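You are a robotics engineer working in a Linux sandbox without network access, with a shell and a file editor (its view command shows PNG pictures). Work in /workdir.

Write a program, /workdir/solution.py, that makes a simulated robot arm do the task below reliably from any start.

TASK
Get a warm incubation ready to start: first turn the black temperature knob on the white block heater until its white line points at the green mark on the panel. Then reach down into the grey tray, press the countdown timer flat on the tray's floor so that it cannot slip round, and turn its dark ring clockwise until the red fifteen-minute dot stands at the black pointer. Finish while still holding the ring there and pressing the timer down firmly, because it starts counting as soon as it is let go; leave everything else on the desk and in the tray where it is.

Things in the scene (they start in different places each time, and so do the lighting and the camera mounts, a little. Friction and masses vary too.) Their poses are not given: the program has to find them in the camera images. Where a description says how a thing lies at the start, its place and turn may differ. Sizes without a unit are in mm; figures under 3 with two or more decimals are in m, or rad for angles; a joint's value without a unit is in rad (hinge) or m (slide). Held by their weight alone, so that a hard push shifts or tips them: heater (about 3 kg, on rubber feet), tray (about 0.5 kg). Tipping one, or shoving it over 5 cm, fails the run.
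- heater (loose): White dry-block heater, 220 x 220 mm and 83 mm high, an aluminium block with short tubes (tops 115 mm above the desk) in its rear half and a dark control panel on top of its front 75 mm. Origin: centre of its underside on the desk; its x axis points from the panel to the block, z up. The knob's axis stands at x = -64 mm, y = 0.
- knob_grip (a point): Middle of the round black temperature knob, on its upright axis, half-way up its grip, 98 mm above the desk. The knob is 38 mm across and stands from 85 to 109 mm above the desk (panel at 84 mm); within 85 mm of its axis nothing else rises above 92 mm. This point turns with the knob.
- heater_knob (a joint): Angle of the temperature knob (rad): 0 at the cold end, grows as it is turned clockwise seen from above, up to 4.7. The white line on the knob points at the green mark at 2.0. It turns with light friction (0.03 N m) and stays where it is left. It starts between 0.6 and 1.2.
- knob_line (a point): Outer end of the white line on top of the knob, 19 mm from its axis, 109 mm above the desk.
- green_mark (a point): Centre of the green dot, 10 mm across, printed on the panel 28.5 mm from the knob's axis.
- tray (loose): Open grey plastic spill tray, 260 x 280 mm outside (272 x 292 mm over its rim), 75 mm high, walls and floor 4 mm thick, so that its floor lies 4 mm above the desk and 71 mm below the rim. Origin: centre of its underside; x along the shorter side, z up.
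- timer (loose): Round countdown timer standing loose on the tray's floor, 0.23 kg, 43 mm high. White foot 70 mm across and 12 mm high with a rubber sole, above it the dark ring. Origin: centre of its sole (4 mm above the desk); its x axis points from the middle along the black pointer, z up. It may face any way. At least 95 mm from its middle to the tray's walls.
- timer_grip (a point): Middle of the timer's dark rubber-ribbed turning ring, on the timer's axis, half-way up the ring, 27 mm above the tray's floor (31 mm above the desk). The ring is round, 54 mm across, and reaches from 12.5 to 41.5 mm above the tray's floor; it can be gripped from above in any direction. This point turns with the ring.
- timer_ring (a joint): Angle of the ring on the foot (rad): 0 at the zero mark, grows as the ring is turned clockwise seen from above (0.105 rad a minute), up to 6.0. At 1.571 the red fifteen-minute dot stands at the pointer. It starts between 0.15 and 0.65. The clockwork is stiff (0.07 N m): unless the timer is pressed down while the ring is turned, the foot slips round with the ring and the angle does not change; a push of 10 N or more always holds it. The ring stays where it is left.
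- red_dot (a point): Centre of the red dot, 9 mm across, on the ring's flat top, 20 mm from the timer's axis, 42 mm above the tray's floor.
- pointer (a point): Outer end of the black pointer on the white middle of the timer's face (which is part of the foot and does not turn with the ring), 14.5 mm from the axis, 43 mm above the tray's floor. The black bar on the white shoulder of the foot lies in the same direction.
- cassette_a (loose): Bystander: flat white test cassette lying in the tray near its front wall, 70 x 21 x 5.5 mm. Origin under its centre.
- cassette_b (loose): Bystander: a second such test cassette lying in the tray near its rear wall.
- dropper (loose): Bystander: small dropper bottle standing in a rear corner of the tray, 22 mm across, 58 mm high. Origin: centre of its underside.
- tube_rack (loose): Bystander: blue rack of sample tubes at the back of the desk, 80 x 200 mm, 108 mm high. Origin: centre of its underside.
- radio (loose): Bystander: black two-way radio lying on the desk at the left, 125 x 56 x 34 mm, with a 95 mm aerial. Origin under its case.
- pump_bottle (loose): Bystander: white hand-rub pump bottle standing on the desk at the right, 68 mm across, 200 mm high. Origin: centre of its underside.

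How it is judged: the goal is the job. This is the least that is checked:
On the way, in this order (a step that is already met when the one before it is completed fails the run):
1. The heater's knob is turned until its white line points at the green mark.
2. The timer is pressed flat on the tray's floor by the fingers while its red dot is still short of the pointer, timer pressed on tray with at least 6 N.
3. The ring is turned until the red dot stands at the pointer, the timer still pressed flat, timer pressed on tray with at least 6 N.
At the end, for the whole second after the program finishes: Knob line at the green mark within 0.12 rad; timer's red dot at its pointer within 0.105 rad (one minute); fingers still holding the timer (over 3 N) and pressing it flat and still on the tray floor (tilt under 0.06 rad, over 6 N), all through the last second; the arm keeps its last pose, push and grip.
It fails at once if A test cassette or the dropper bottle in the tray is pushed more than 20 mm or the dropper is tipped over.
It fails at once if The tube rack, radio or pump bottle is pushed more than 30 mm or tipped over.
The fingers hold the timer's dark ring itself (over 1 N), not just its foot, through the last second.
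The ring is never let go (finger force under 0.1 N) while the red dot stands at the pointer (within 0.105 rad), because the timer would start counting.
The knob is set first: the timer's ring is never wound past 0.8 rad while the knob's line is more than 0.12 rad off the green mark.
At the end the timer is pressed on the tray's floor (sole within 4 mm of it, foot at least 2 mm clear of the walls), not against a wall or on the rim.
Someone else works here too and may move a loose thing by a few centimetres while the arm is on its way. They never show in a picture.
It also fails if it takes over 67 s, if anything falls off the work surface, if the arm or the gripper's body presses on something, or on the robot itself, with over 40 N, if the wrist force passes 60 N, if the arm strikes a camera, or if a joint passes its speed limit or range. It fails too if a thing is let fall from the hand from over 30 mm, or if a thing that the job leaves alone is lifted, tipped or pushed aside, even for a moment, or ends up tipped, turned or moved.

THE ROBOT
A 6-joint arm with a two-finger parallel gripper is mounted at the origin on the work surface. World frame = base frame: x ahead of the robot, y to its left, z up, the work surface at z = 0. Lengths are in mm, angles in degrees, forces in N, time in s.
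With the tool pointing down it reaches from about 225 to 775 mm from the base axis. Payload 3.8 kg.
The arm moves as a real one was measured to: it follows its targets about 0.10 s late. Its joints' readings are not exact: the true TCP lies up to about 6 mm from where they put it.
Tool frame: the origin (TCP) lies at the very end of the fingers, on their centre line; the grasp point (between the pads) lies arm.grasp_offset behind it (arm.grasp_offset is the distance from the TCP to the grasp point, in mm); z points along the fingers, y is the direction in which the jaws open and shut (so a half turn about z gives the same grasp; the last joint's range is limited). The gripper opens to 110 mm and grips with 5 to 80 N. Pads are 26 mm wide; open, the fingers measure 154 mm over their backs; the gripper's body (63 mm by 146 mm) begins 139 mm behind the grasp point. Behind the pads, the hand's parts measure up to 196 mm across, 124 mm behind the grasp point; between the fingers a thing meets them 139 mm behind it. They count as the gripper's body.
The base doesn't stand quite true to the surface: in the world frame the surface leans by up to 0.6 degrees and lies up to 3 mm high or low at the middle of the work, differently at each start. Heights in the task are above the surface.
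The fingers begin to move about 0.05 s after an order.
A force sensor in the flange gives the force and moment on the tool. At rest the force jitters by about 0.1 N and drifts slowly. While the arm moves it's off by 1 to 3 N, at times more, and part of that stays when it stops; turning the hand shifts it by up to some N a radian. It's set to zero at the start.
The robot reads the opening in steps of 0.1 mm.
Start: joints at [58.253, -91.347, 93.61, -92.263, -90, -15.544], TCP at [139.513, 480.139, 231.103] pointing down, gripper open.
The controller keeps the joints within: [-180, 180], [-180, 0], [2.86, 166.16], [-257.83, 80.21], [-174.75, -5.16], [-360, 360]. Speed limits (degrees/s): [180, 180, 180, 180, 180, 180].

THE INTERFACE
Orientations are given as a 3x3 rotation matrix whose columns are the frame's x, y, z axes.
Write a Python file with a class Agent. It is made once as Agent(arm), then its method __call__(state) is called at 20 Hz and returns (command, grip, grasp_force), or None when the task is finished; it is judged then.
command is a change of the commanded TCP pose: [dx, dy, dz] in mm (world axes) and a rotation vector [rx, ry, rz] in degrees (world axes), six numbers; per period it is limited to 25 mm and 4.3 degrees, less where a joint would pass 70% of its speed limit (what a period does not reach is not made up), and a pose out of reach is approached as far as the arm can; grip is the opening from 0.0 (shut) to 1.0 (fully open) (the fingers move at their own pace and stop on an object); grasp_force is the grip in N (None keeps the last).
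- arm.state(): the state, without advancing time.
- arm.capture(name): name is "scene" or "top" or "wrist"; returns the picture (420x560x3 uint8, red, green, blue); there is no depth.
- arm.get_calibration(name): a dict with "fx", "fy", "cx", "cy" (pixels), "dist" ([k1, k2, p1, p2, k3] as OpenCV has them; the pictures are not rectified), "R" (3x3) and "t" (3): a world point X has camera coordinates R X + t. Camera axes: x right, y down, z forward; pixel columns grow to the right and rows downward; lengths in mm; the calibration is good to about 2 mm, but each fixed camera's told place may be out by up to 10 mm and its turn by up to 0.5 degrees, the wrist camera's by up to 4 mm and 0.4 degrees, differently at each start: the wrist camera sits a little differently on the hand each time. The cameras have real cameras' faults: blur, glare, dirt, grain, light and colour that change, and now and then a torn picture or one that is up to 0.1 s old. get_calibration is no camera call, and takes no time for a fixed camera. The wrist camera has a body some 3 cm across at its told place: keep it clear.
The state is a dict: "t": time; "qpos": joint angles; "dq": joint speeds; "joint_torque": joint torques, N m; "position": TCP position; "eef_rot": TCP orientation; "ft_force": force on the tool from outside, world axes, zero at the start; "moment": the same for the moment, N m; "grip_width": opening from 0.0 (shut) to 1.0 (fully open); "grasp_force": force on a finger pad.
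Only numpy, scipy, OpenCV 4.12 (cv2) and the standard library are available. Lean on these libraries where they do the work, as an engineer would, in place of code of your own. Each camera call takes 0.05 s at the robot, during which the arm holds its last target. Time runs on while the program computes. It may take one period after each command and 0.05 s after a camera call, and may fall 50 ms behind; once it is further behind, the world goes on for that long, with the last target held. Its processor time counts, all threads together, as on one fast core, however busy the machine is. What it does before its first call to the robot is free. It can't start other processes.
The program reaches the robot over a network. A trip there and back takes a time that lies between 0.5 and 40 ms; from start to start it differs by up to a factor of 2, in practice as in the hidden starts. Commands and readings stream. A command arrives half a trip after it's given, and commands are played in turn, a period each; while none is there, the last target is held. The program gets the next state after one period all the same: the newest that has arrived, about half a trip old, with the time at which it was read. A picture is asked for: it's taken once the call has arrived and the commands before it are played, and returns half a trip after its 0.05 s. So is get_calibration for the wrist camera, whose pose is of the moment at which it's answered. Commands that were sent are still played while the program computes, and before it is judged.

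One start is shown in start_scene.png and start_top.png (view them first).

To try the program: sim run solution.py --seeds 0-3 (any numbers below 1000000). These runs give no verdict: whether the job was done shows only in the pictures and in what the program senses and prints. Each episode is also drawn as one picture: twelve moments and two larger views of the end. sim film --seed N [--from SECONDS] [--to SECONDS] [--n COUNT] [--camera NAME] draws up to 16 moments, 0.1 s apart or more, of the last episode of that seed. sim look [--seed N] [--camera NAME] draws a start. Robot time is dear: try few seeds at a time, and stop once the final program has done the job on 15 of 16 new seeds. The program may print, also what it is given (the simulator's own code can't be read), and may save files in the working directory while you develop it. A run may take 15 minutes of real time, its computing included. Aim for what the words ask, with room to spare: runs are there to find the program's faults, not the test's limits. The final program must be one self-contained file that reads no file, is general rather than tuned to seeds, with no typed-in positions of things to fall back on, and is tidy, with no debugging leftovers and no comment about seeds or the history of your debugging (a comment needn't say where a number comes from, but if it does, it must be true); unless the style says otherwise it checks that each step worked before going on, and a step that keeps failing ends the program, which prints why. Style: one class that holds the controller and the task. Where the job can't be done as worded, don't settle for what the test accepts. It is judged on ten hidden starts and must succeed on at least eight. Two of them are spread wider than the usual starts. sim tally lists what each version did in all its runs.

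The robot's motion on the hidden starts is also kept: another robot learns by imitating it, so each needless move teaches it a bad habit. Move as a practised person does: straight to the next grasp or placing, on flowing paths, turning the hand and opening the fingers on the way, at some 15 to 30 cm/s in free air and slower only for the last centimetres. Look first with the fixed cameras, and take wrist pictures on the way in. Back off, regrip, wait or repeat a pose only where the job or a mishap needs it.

View /workdir/start_scene.png

View /workdir/start_top.png

```bash
cd /workdir; ls -la; sim --help; sim run --help; sim look --help; sim film --help; nproc; python3 -c "import cv2,scipy;print(cv2.__version__,scipy.__version__)"
```

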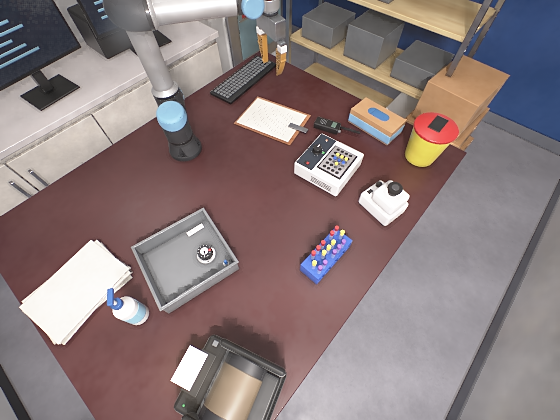

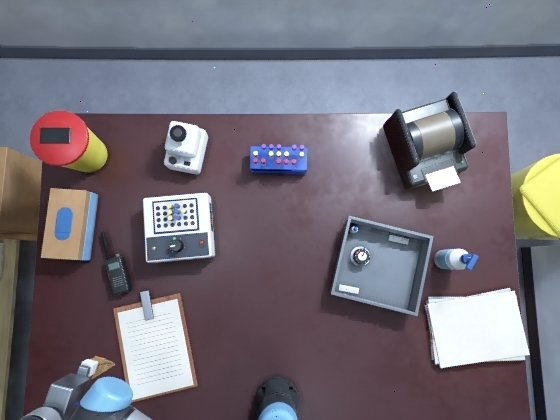

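```text
total 560
drwxr-xr-x  3 agent agent   4096 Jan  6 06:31 .
drwxr-xr-x 23 root  root    4096 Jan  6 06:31 ..
drwxr-xr-x  2 agent agent   4096 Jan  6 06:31 pics
-rw-r--r--  1 agent agent 281252 Jan  1  1970 start_scene.png
-rw-r--r--  1 agent agent 275521 Jan  1  1970 start_top.png
usage: sim [-h] {run,look,film,tally} ...

positional arguments:
  {run,look,film,tally}

options:
  -h, --help            show this help message and exit
usage: sim run [-h] [--seeds SEEDS] [--film] program

positional arguments:
  program

options:
  -h, --help     show this help message and exit
  --seeds SEEDS
  --film
usage: sim look [-h] [--seed SEED] [--camera CAMERA]

options:
  -h, --help       show this help message and exit
  --seed SEED
  --camera CAMERA
usage: sim film [-h] [--seed SEED] [--from START] [--to STOP] [--n N]
                [--camera CAMERA]

options:
  -h, --help       show this help message and exit
  --seed SEED
  --from START
  --to STOP
  --n N
  --camera CAMERA
4
4.12.0 1.16.1
```

```bash
cd /workdir; ls pics; sim look --seed 1 --camera wrist; sim look --seed 1 --camera top; sim look --seed 2; sim tally; ls pics
cat > probe.py <<'E'
import numpy as np, cv2, pickle
np.set_printoptions(precision=3,suppress=True,linewidth=150)
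class Agent:
    def __init__(s,arm):
        s.arm=arm
        print([a for a in dir(arm) if not a.startswith('_')], arm.grasp_offset)
        st=arm.state(); print(st)
        for n in ['top','scene','wrist']:
            c=arm.get_calibration(n); print(n,c, -np.array(c['R']).T@np.array(c['t']))
        R=np.array(st['eef_rot']); print(R.T@np.array(c['R']).T, R.T@(-np.array(c['R']).T@np.array(c['t'])-st['position']))
        print(arm.state()['t'])
    def __call__(s,st): return None
E
sim run probe.py --seeds 0
```

```text
picture: /workdir/pics/look_1.png
picture: /workdir/pics/look_2.png
picture: /workdir/pics/look_3.png
no runs yet
look_1.png
look_2.png
look_3.png
seed 0: ran (1.3 s)
  peaks (forces smoothed over 0.04 s; joint_speed as a share of its limit): {'wrist_N': 0.02, 'joint_speed': 0.0}
  printed:
    ['Unreachable', 'capture', 'get_calibration', 'grasp_offset', 'state'] 18.9
    {'t': 0.0, 'qpos': array([ 58.252, -91.347,  93.611, -92.263, -90.   , -15.546]), 'dq': array([ 0.114, -0.057, -0.208, -0.109, -0.138, -0.009]), 'joint_torque': array([  0.012, -23.6  , -24.54 ,  -2.809,  -0.006,   0.006]), 'position': array([139.513, 480.128, 231.094]), 'eef_rot': array([[-0.279, -0.96 , -0.   ],
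           [-0.96 ,  0.279, -0.   ],
           [ 0.   ,  0.   , -1.   ]]), 'ft_force': array([0., 0., 0.]), 'moment': array([-0., -0.,  0.]), 'grasp_force': 0.0, 'grip_width': 0.9997828054298643}
    top {'fx': 349.5625, 'fy': 349.5625, 'cx': 278.27500000000003, 'cy': 225.86249999999998, 'dist': array([0.032, 0.   , 0.   , 0.   , 0.   ]), 'R': array([[-0.01 , -1.   , -0.004],
           [-0.994,  0.011, -0.112],
           [ 0.112,  0.003, -0.994]]), 't': array([ -13.364,  606.751, 1167.881])} [ 472.093  -22.94  1228.362]
    scene {'fx': 288.98333333333335, 'fy': 288.98333333333335, 'cx': 279.5, 'cy': 209.5, 'dist': array([-0.003,  0.001,  0.   ,  0.   ,  0.   ]), 'R': array([[ 0.743,  0.669,  0.005],
           [ 0.577, -0.637, -0.51 ],
           [-0.338,  0.382, -0.86 ]]), 't': array([-430.4  , -292.742, 1395.94 ])} [ 961.268 -431.471 1053.275]
    wrist {'fx': 378.34999999999997, 'fy': 378.175, 'cx': 280.375, 'cy': 209.85, 'dist': array([-0.028,  0.018,  0.   ,  0.   ,  0.   ]), 'R': array([[ 0.96 , -0.279,  0.   ],
           [-0.271, -0.933,  0.236],
           [-0.066, -0.226, -0.972]]), 't': array([  1.371, 454.121, 574.759])} [159.766 554.291 451.457]
    [[ 0.     0.972  0.236]
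     [-1.     0.     0.   ]
     [-0.    -0.236  0.972]] [ -76.864    1.245 -220.364]
    0.0
1 run
```

View /workdir/pics/look_1.png

View /workdir/pics/look_2.png

View /workdir/pics/look_3.png

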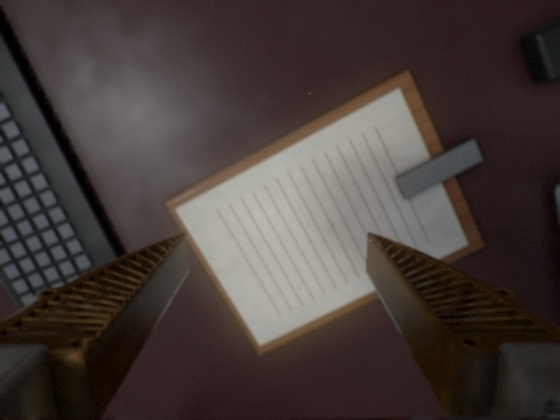

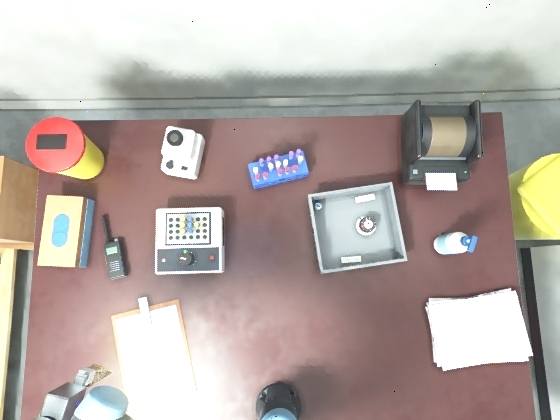

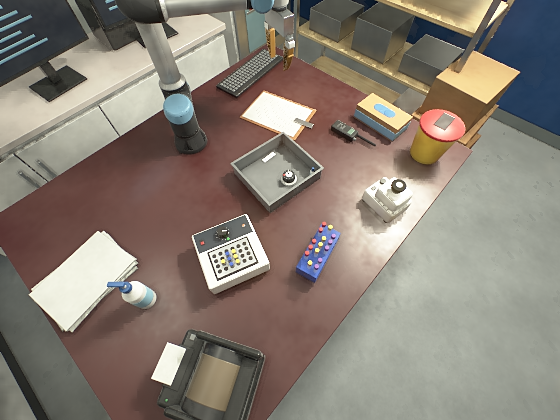

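```bash
cd /workdir; mkdir -p data; cat > probe.py <<'E'
import numpy as np, cv2, pickle, glob
class Agent:
    def __init__(s,arm):
        d={}
        for n in ['top','scene']:
            d[n]=(arm.capture(n),arm.get_calibration(n))
        d['t']=arm.state()['t']
        import hashlib
        f='/workdir/data/fix_%s.pkl'%hashlib.md5(np.array(d['top'][1]['t']).tobytes()).hexdigest()[:6]
        pickle.dump(d,open(f,'wb')); print(f,d['t'])
    def __call__(s,st): return None
E
time sim run probe.py --seeds 0-11 | grep -v peaks; ls data pics
```

```text
seed 0: ran (1.41 s)
  printed:
    /workdir/data/fix_a97fb4.pkl 0.1083
seed 1: ran (1.4 s)
  printed:
    /workdir/data/fix_09fde3.pkl 0.1
seed 2: ran (1.41 s)
  printed:
    /workdir/data/fix_37d0fb.pkl 0.1083
seed 3: ran (1.4 s)
  printed:
    /workdir/data/fix_fde600.pkl 0.1
seed 4: ran (1.4 s)
  printed:
    /workdir/data/fix_0099f9.pkl 0.1
seed 5: ran (1.4 s)
  printed:
    /workdir/data/fix_8a68ad.pkl 0.1
seed 6: ran (1.4 s)
  printed:
    /workdir/data/fix_2d54d5.pkl 0.1
seed 7: ran (1.4 s)
  printed:
    /workdir/data/fix_86ea86.pkl 0.1
seed 8: ran (1.4 s)
  printed:
    /workdir/data/fix_5c805b.pkl 0.1
seed 9: ran (1.41 s)
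  printed:
    /workdir/data/fix_9affcf.pkl 0.1083
seed 10: ran (1.41 s)
  printed:
    /workdir/data/fix_774dd3.pkl 0.1083
seed 11: ran (1.41 s)
  printed:
    /workdir/data/fix_6c3849.pkl 0.1083
12 run
data:
fix_0099f9.pkl
fix_09fde3.pkl
fix_2d54d5.pkl
fix_37d0fb.pkl
fix_5c805b.pkl
fix_6c3849.pkl
fix_774dd3.pkl
fix_86ea86.pkl
fix_8a68ad.pkl
fix_9affcf.pkl
fix_a97fb4.pkl
fix_fde600.pkl

pics:
look_1.png
look_2.png
look_3.png

real	0m23.039s
user	0m0.049s
sys	0m0.010s
```

```bash
cd /workdir; cat > util.py <<'E'
import numpy as np, cv2, pickle, glob, os
def load(): return [pickle.load(open(f,'rb')) for f in sorted(glob.glob('data/fix_*.pkl'),key=os.path.getmtime)]
def proj(c,X):
    X=np.asarray(X,float); P=X@np.array(c['R']).T+c['t']; x=P[...,:2]/P[...,2:]
    r2=(x**2).sum(-1,keepdims=True); d=c['dist']; x=x*(1+d[0]*r2+d[1]*r2**2)
    return x*[c['fx'],c['fy']]+[c['cx'],c['cy']]
def rect(im,c,z,x0=200,x1=800,y0=-550,y1=550,s=2):
    xs=np.arange(x1,x0,-s); ys=np.arange(y1,y0,-s)
    X,Y=np.meshgrid(xs,ys,indexing='ij'); p=proj(c,np.stack([X,Y,0*X+z],-1)).astype(np.float32)
    return cv2.remap(im,p[...,0],p[...,1],cv2.INTER_CUBIC)
def mosaic(ims,n):
    while len(ims)%n: ims=ims+[ims[0]*0]
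    return np.vstack([np.hstack(ims[i:i+n]) for i in range(0,len(ims),n)])
def save(f,im): cv2.imwrite(f,im[...,::-1])
E
python3 -c "
from util import *
D=load()
save('a.png',mosaic([rect(*d['top'],84) for d in D],3))
save('b.png',mosaic([rect(*d['scene'],84) for d in D],3))
"
```

View /workdir/a.png

View /workdir/b.png

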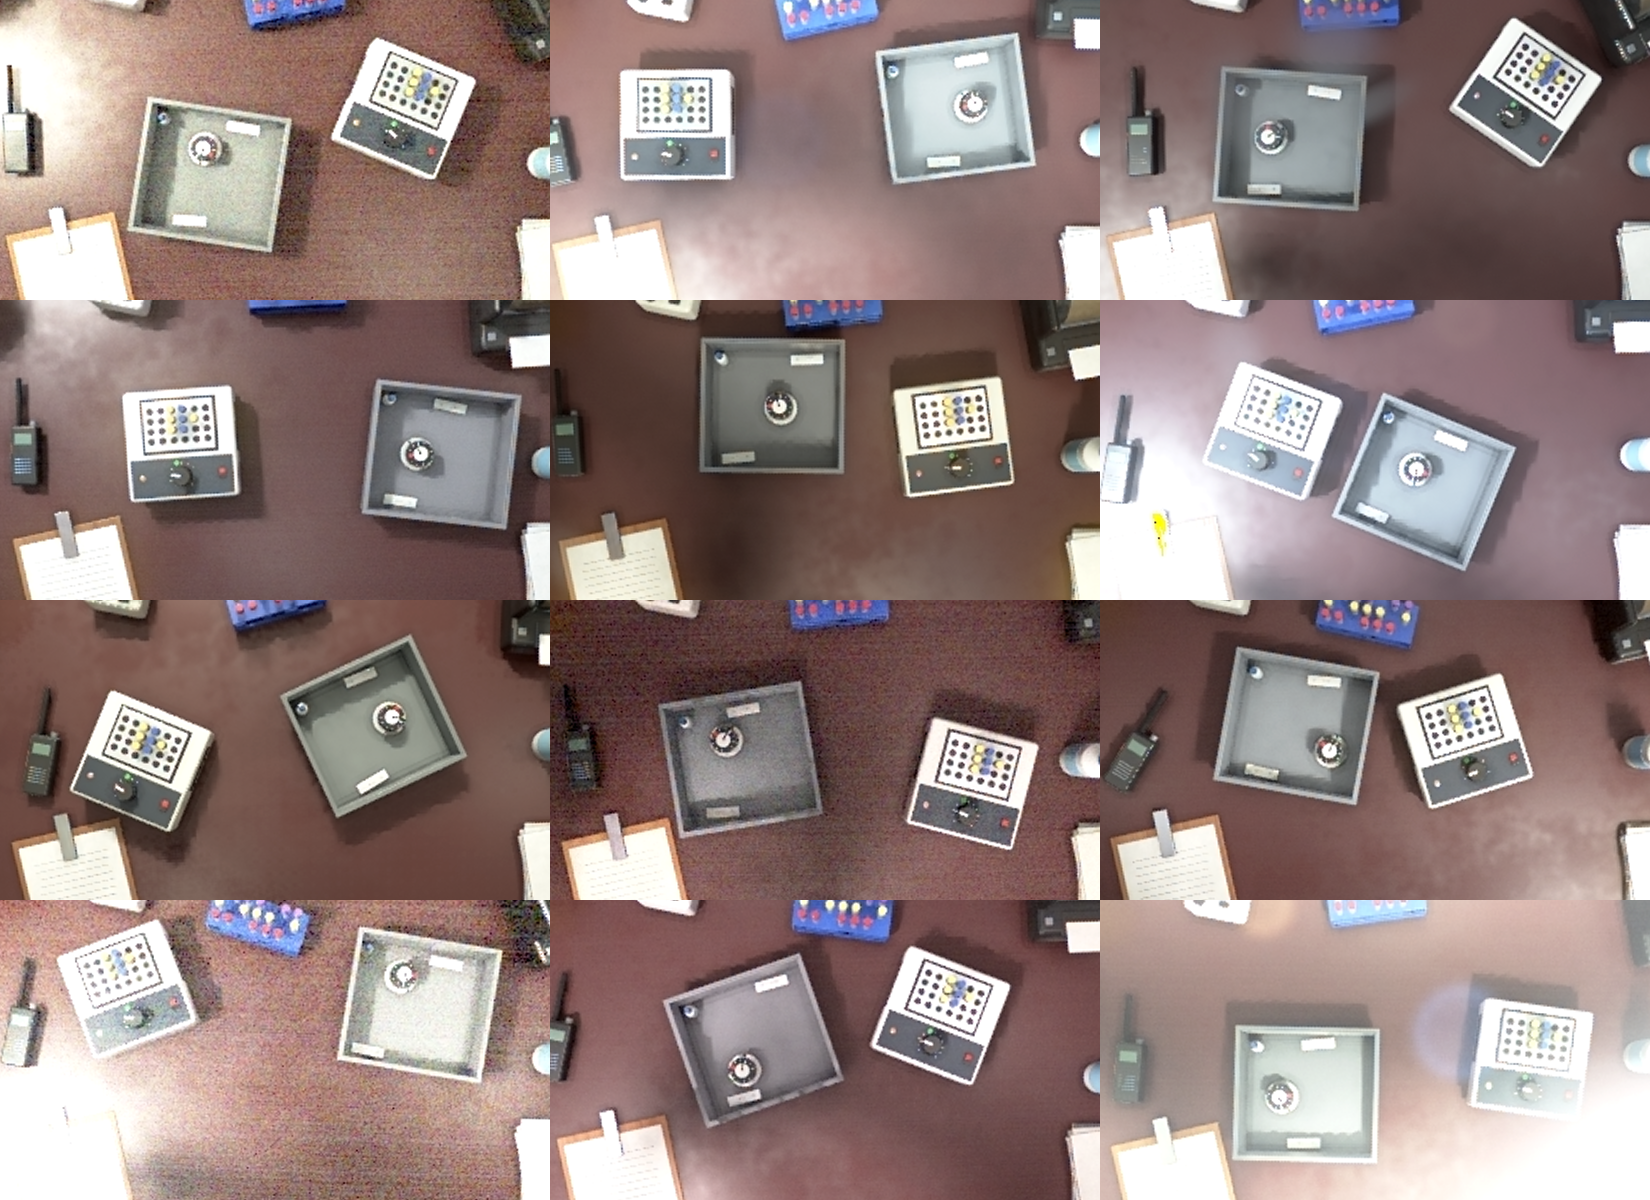

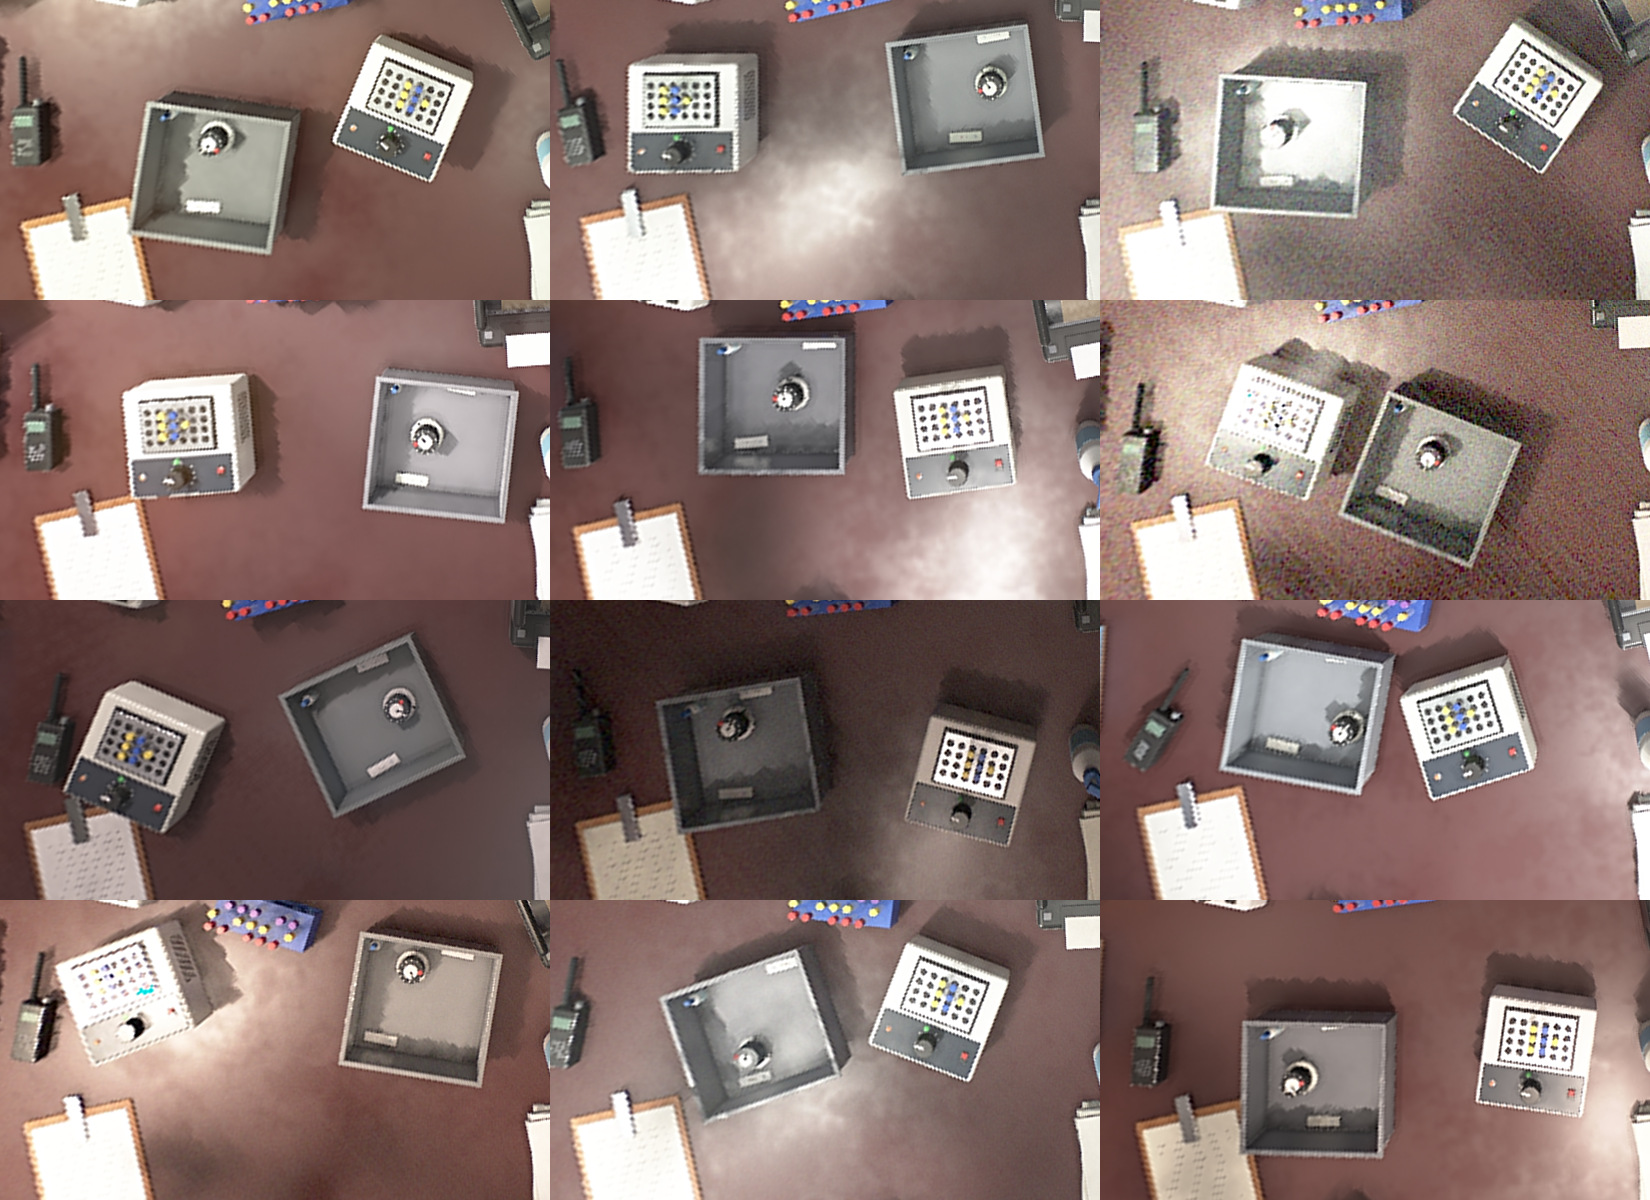

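```bash
cd /workdir; cat > coarse.py <<'E'
from util import *
import time
def grid(c0,half,s):
    xs=c0[0]+np.arange(-half[0],half[0]+.1,s); ys=c0[1]+np.arange(-half[1],half[1]+.1,s)
    return np.meshgrid(xs,ys,indexing='ij')
def plane(im,c,X,Y,z):
    p=proj(c,np.stack([X,Y,0*X+z],-1)).astype(np.float32)
    return cv2.remap(im,p[...,0],p[...,1],cv2.INTER_LINEAR,borderMode=cv2.BORDER_REPLICATE)
def box(x,y,x0,x1,hy): return (x>x0)&(x<x1)&(abs(y)<hy)
def heater(x,y):
    t=np.full(x.shape,.35)
    t[box(x,y,-110,110,110)]=1
    t[box(x,y,-105,-30,105)]=.25
    t[box(x,y,-12,90,75)]=.65
    return t
def tray(x,y):
    t=np.full(x.shape,.3)
    t[box(x,y,-136,136,146)]=1
    t[box(x,y,-126,126,136)]=.4
    t[box(x,y,-105,105,115)]=.55
    return t
def tmpl(f,half,s,a):
    X,Y=grid((0,0),(half,half),s/2); c,n=np.cos(a),np.sin(a)
    t=f(c*X+n*Y,-n*X+c*Y).astype(np.float32)
    return cv2.GaussianBlur(t,(0,0),1.5)[::2,::2]
def band(g,s=5): return g-cv2.GaussianBlur(g,(0,0),s)
def search(d,f,half,z,angs,s=5):
    X,Y=grid((480,0),(450,700),s); sc=[]
    ims=[band(plane(cv2.GaussianBlur(d[n][0][...,1].astype(np.float32),(0,0),.7),d[n][1],X,Y,z)) for n in('top','scene')]
    ims=[g/np.sqrt(cv2.GaussianBlur(g*g,(0,0),8)+25) for g in ims]
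    for a in angs:
        t=band(tmpl(f,half,s,a))
        sc.append([cv2.matchTemplate(g,t,cv2.TM_CCOEFF_NORMED) for g in ims])
    sc=np.array(sc); k=np.ones((5,5))
    tot=np.array([cv2.dilate(a[0],k)+cv2.dilate(a[1],k) for a in sc])
    i,r,c=np.unravel_index(tot.argmax(),tot.shape); h=half//s
    out=[]
    for j in range(2):
        w=sc[i,j,max(r-2,0):r+3,max(c-2,0):c+3]; a,b=np.unravel_index(w.argmax(),w.shape); out.append((X[r-2+a+h,0],Y[0,c-2+b+h],w.max()))
    t2=tot.copy(); t2[:,max(r-15,0):r+15,max(c-15,0):c+15]=0
    return np.array(out),angs[i],t2.max()
def timer(x,y):
    r=np.hypot(x,y); return np.select([r<15,r<27,r<34],[1,.1,.7],.5)
def ftimer(d,c):
    X,Y=grid(c,(130,130),2); t=tmpl(timer,40,2,0)
    sc=[cv2.matchTemplate(plane(d[n][0][...,1].astype(np.float32),d[n][1],X,Y,46),t,cv2.TM_CCOEFF_NORMED) for n in('top','scene')]
    out=[]
    for s in sc:
        r,c=np.unravel_index(s.argmax(),s.shape); s2=s.copy(); s2[max(r-12,0):r+12,max(c-12,0):c+12]=0
        out.append((X[r+20,0],Y[0,c+20],s.max(),s2.max()))
    return np.array(out)
if __name__=='__main__':
  np.set_printoptions(precision=2,suppress=True,linewidth=200); cv2.setNumThreads(1)
  H=[];T=[]
  for d in load():
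    t0=time.time()
    h=search(d,heater,160,84,np.radians(np.arange(-180,180,6))); t=search(d,tray,200,75,np.radians(np.arange(-90,90,4)))
    m=ftimer(d,t[0][:,:2].mean(0))
    print(h[0].ravel(),round(np.degrees(h[1])),'%.2f'%h[2],'|',t[0].ravel(),round(np.degrees(t[1])),'%.2f'%t[2],'|',m.ravel(),'%.2f'%(time.time()-t0))
E
python3 coarse.py
```

```text
[ 585.   -260.      0.74  580.   -255.      0.71] -24 1.27 | [455.   135.     0.6  440.   140.     0.57] -10 0.62 | [505.5  147.5    0.64   0.26 493.5  155.5    0.45   0.29] 1.23
[555.   300.     0.76 570.   285.     0.72] 0 1.26 | [ 585.   -260.      0.65  595.   -275.      0.57] 6 0.56 | [ 596.   -305.5     0.59    0.23  612.   -323.5     0.55    0.3 ] 0.67
[ 615.   -305.      0.69  605.   -305.      0.69] -36 1.17 | [520.   175.     0.55 500.   185.     0.44] -2 0.57 | [528.   220.     0.63   0.34 520.   216.     0.37   0.18] 0.64
[515.   190.     0.69 520.   190.     0.61] 6 1.21 | [ 495.   -335.      0.64  500.   -330.      0.57] -6 0.61 | [ 493.5  -298.5     0.69    0.3   499.5  -294.5     0.47    0.32] 0.55
[ 530.   -255.      0.69  530.   -260.      0.64] 6 1.21 | [590.   105.     0.59 585.   110.     0.56] -2 0.55 | [591.5   95.5    0.71   0.16 587.5   99.5    0.47   0.35] 0.63
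[540.   205.     0.65 535.   200.     0.53] -18 1.12 | [ 435.    -95.      0.66  435.   -105.      0.61] -22 0.63 | [463.   -84.     0.63   0.29 463.   -92.     0.39   0.23] 0.76
[480.   270.     0.69 475.   280.     0.54] -24 1.22 | [ 550.   -200.      0.65  545.   -190.      0.65] 26 0.59 | [ 569.5  -239.      0.69    0.2   565.5  -233.      0.56    0.35] 0.78
[ 435.   -295.      0.69  445.   -290.      0.49] -12 1.07 | [480.   170.     0.66 485.   180.     0.53] 10 0.66 | [522.5  211.     0.68   0.2  524.5  219.     0.51   0.36] 0.62
[ 520.   -180.      0.76  535.   -180.      0.7 ] 18 1.24 | [550.   160.     0.72 560.   150.     0.61] -10 0.64 | [501.    95.     0.62   0.35 513.    91.     0.45   0.26] 0.64
[625.   300.     0.61 605.   305.     0.5 ] 18 1.02 | [ 590.   -290.      0.73  575.   -290.      0.68] -10 0.66 | [ 658.5  -266.      0.63    0.23  646.5  -266.      0.59    0.21] 0.58
[ 570.   -230.      0.66  580.   -225.      0.66] -24 1.16 | [520.   145.     0.64 520.   155.     0.5 ] 18 0.60 | [458.   172.     0.71   0.14 474.   168.     0.28   0.18] 0.65
[ 485.   -315.      0.7   490.   -325.      0.61] -6 1.20 | [410.   140.     0.65 415.   130.     0.52] -2 0.57 | [406.5  197.     0.55   0.19 410.5  189.     0.51   0.3 ] 0.63
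```

```bash
cd /workdir; cat > probe2.py <<'E'
import sys; sys.path.insert(0,'/workdir')
from coarse import *
from scipy.spatial.transform import Rotation as Ro
import hashlib
def Rd(psi): # psi = direction from tool axis to camera
    c,s=np.cos(psi),np.sin(psi); return np.array([[-c,-s,0],[-s,c,0],[0,0,-1.]])
class Agent:
    def __init__(s,arm):
        s.arm=arm; st=arm.state(); s.p=np.array(st['position']); R=st['eef_rot']; s.psi=np.arctan2(-R[1,0],-R[0,0]); s.g=1.; s.gen=s.run(); s.log=[]
    def __call__(s,st):
        s.st=st; return next(s.gen,None)
    def go(s,p,psi,g):
        p=np.array(p,float); n=int(max(np.linalg.norm(p-s.p)/9,abs(np.degrees(psi-s.psi))/2.5,6)); p0,a0=s.p.copy(),s.psi; s.g=g
        for i in range(1,n+1):
            u=(1-np.cos(np.pi*i/n))/2; q=p0+u*(p-p0); a=a0+u*(psi-a0)
            c=np.r_[q-s.p,0,0,np.degrees(a-s.psi)]; s.p,s.psi=q,a; yield c,s.g,20
        for i in range(6): yield np.zeros(6),s.g,20
    def snap(s,tag):
        s.log.append(dict(tag=tag,im=s.arm.capture('wrist'),cal=s.arm.get_calibration('wrist'),st=s.arm.state()))
    def run(s):
        d={n:(s.arm.capture(n),s.arm.get_calibration(n)) for n in('top','scene')}
        s.snap('start')
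        h=search(d,heater,160,84,np.radians(np.arange(-60,60,6))); t=search(d,tray,200,75,np.radians(np.arange(-40,40,4)))
        m=ftimer(d,t[0][:,:2].mean(0))[:,:2].mean(0); a=h[1]; k=h[0][:,:2].mean(0)-64*np.array([np.cos(a),np.sin(a)])
        yield from s.go([*k,200],a+1.1,.6); s.snap('k200')
        yield from s.go([*k,130],a+1.1,.6); s.snap('k130')
        yield from s.go([*k,130],a,.4); s.snap('k130b')
        yield from s.go([*k,160],a,.7); 
        yield from s.go([*m,160],.5,.7); s.snap('t160')
        yield from s.go([*m,70],.5,.7); s.snap('t70')
        yield from s.go([*m,70],-.7,.5); s.snap('t70b')
        f='/workdir/data/w_%s.pkl'%hashlib.md5(np.array(d['top'][1]['t']).tobytes()).hexdigest()[:6]
        pickle.dump(dict(log=s.log,k=k,a=a,m=m),open(f,'wb')); print(f,s.st['t'])
E
time sim run probe2.py --seeds 0-3
```

```text
seed 0: ran (15.21 s, 0.12 s of it while the program computed)
  peaks (forces smoothed over 0.04 s; joint_speed as a share of its limit): {'wrist_N': 2.78, 'joint_speed': 0.44}
  printed:
    /workdir/data/w_a97fb4.pkl 13.85
seed 1: ran (13.41 s, 0.12 s of it while the program computed)
  peaks (forces smoothed over 0.04 s; joint_speed as a share of its limit): {'wrist_N': 2.76, 'joint_speed': 0.44}
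  printed:
    /workdir/data/w_09fde3.pkl 12.05
seed 2: ran (14.32 s, 0.12 s of it while the program computed)
  peaks (forces smoothed over 0.04 s; joint_speed as a share of its limit): {'wrist_N': 2.77, 'joint_speed': 0.44}
  printed:
    /workdir/data/w_37d0fb.pkl 12.9667
seed 3: ran (12.81 s, 0.12 s of it while the program computed)
  peaks (forces smoothed over 0.04 s; joint_speed as a share of its limit): {'wrist_N': 2.76, 'joint_speed': 0.44}
  printed:
    /workdir/data/w_fde600.pkl 11.45
seed 0 drawn, picture: /workdir/pics/film_17_0.png
seed 1 drawn, picture: /workdir/pics/film_17_1.png
seed 2 drawn, picture: /workdir/pics/film_17_2.png
seed 3 drawn, picture: /workdir/pics/film_17_3.png
4 run

real	0m48.294s
user	0m0.059s
sys	0m0.020s
```

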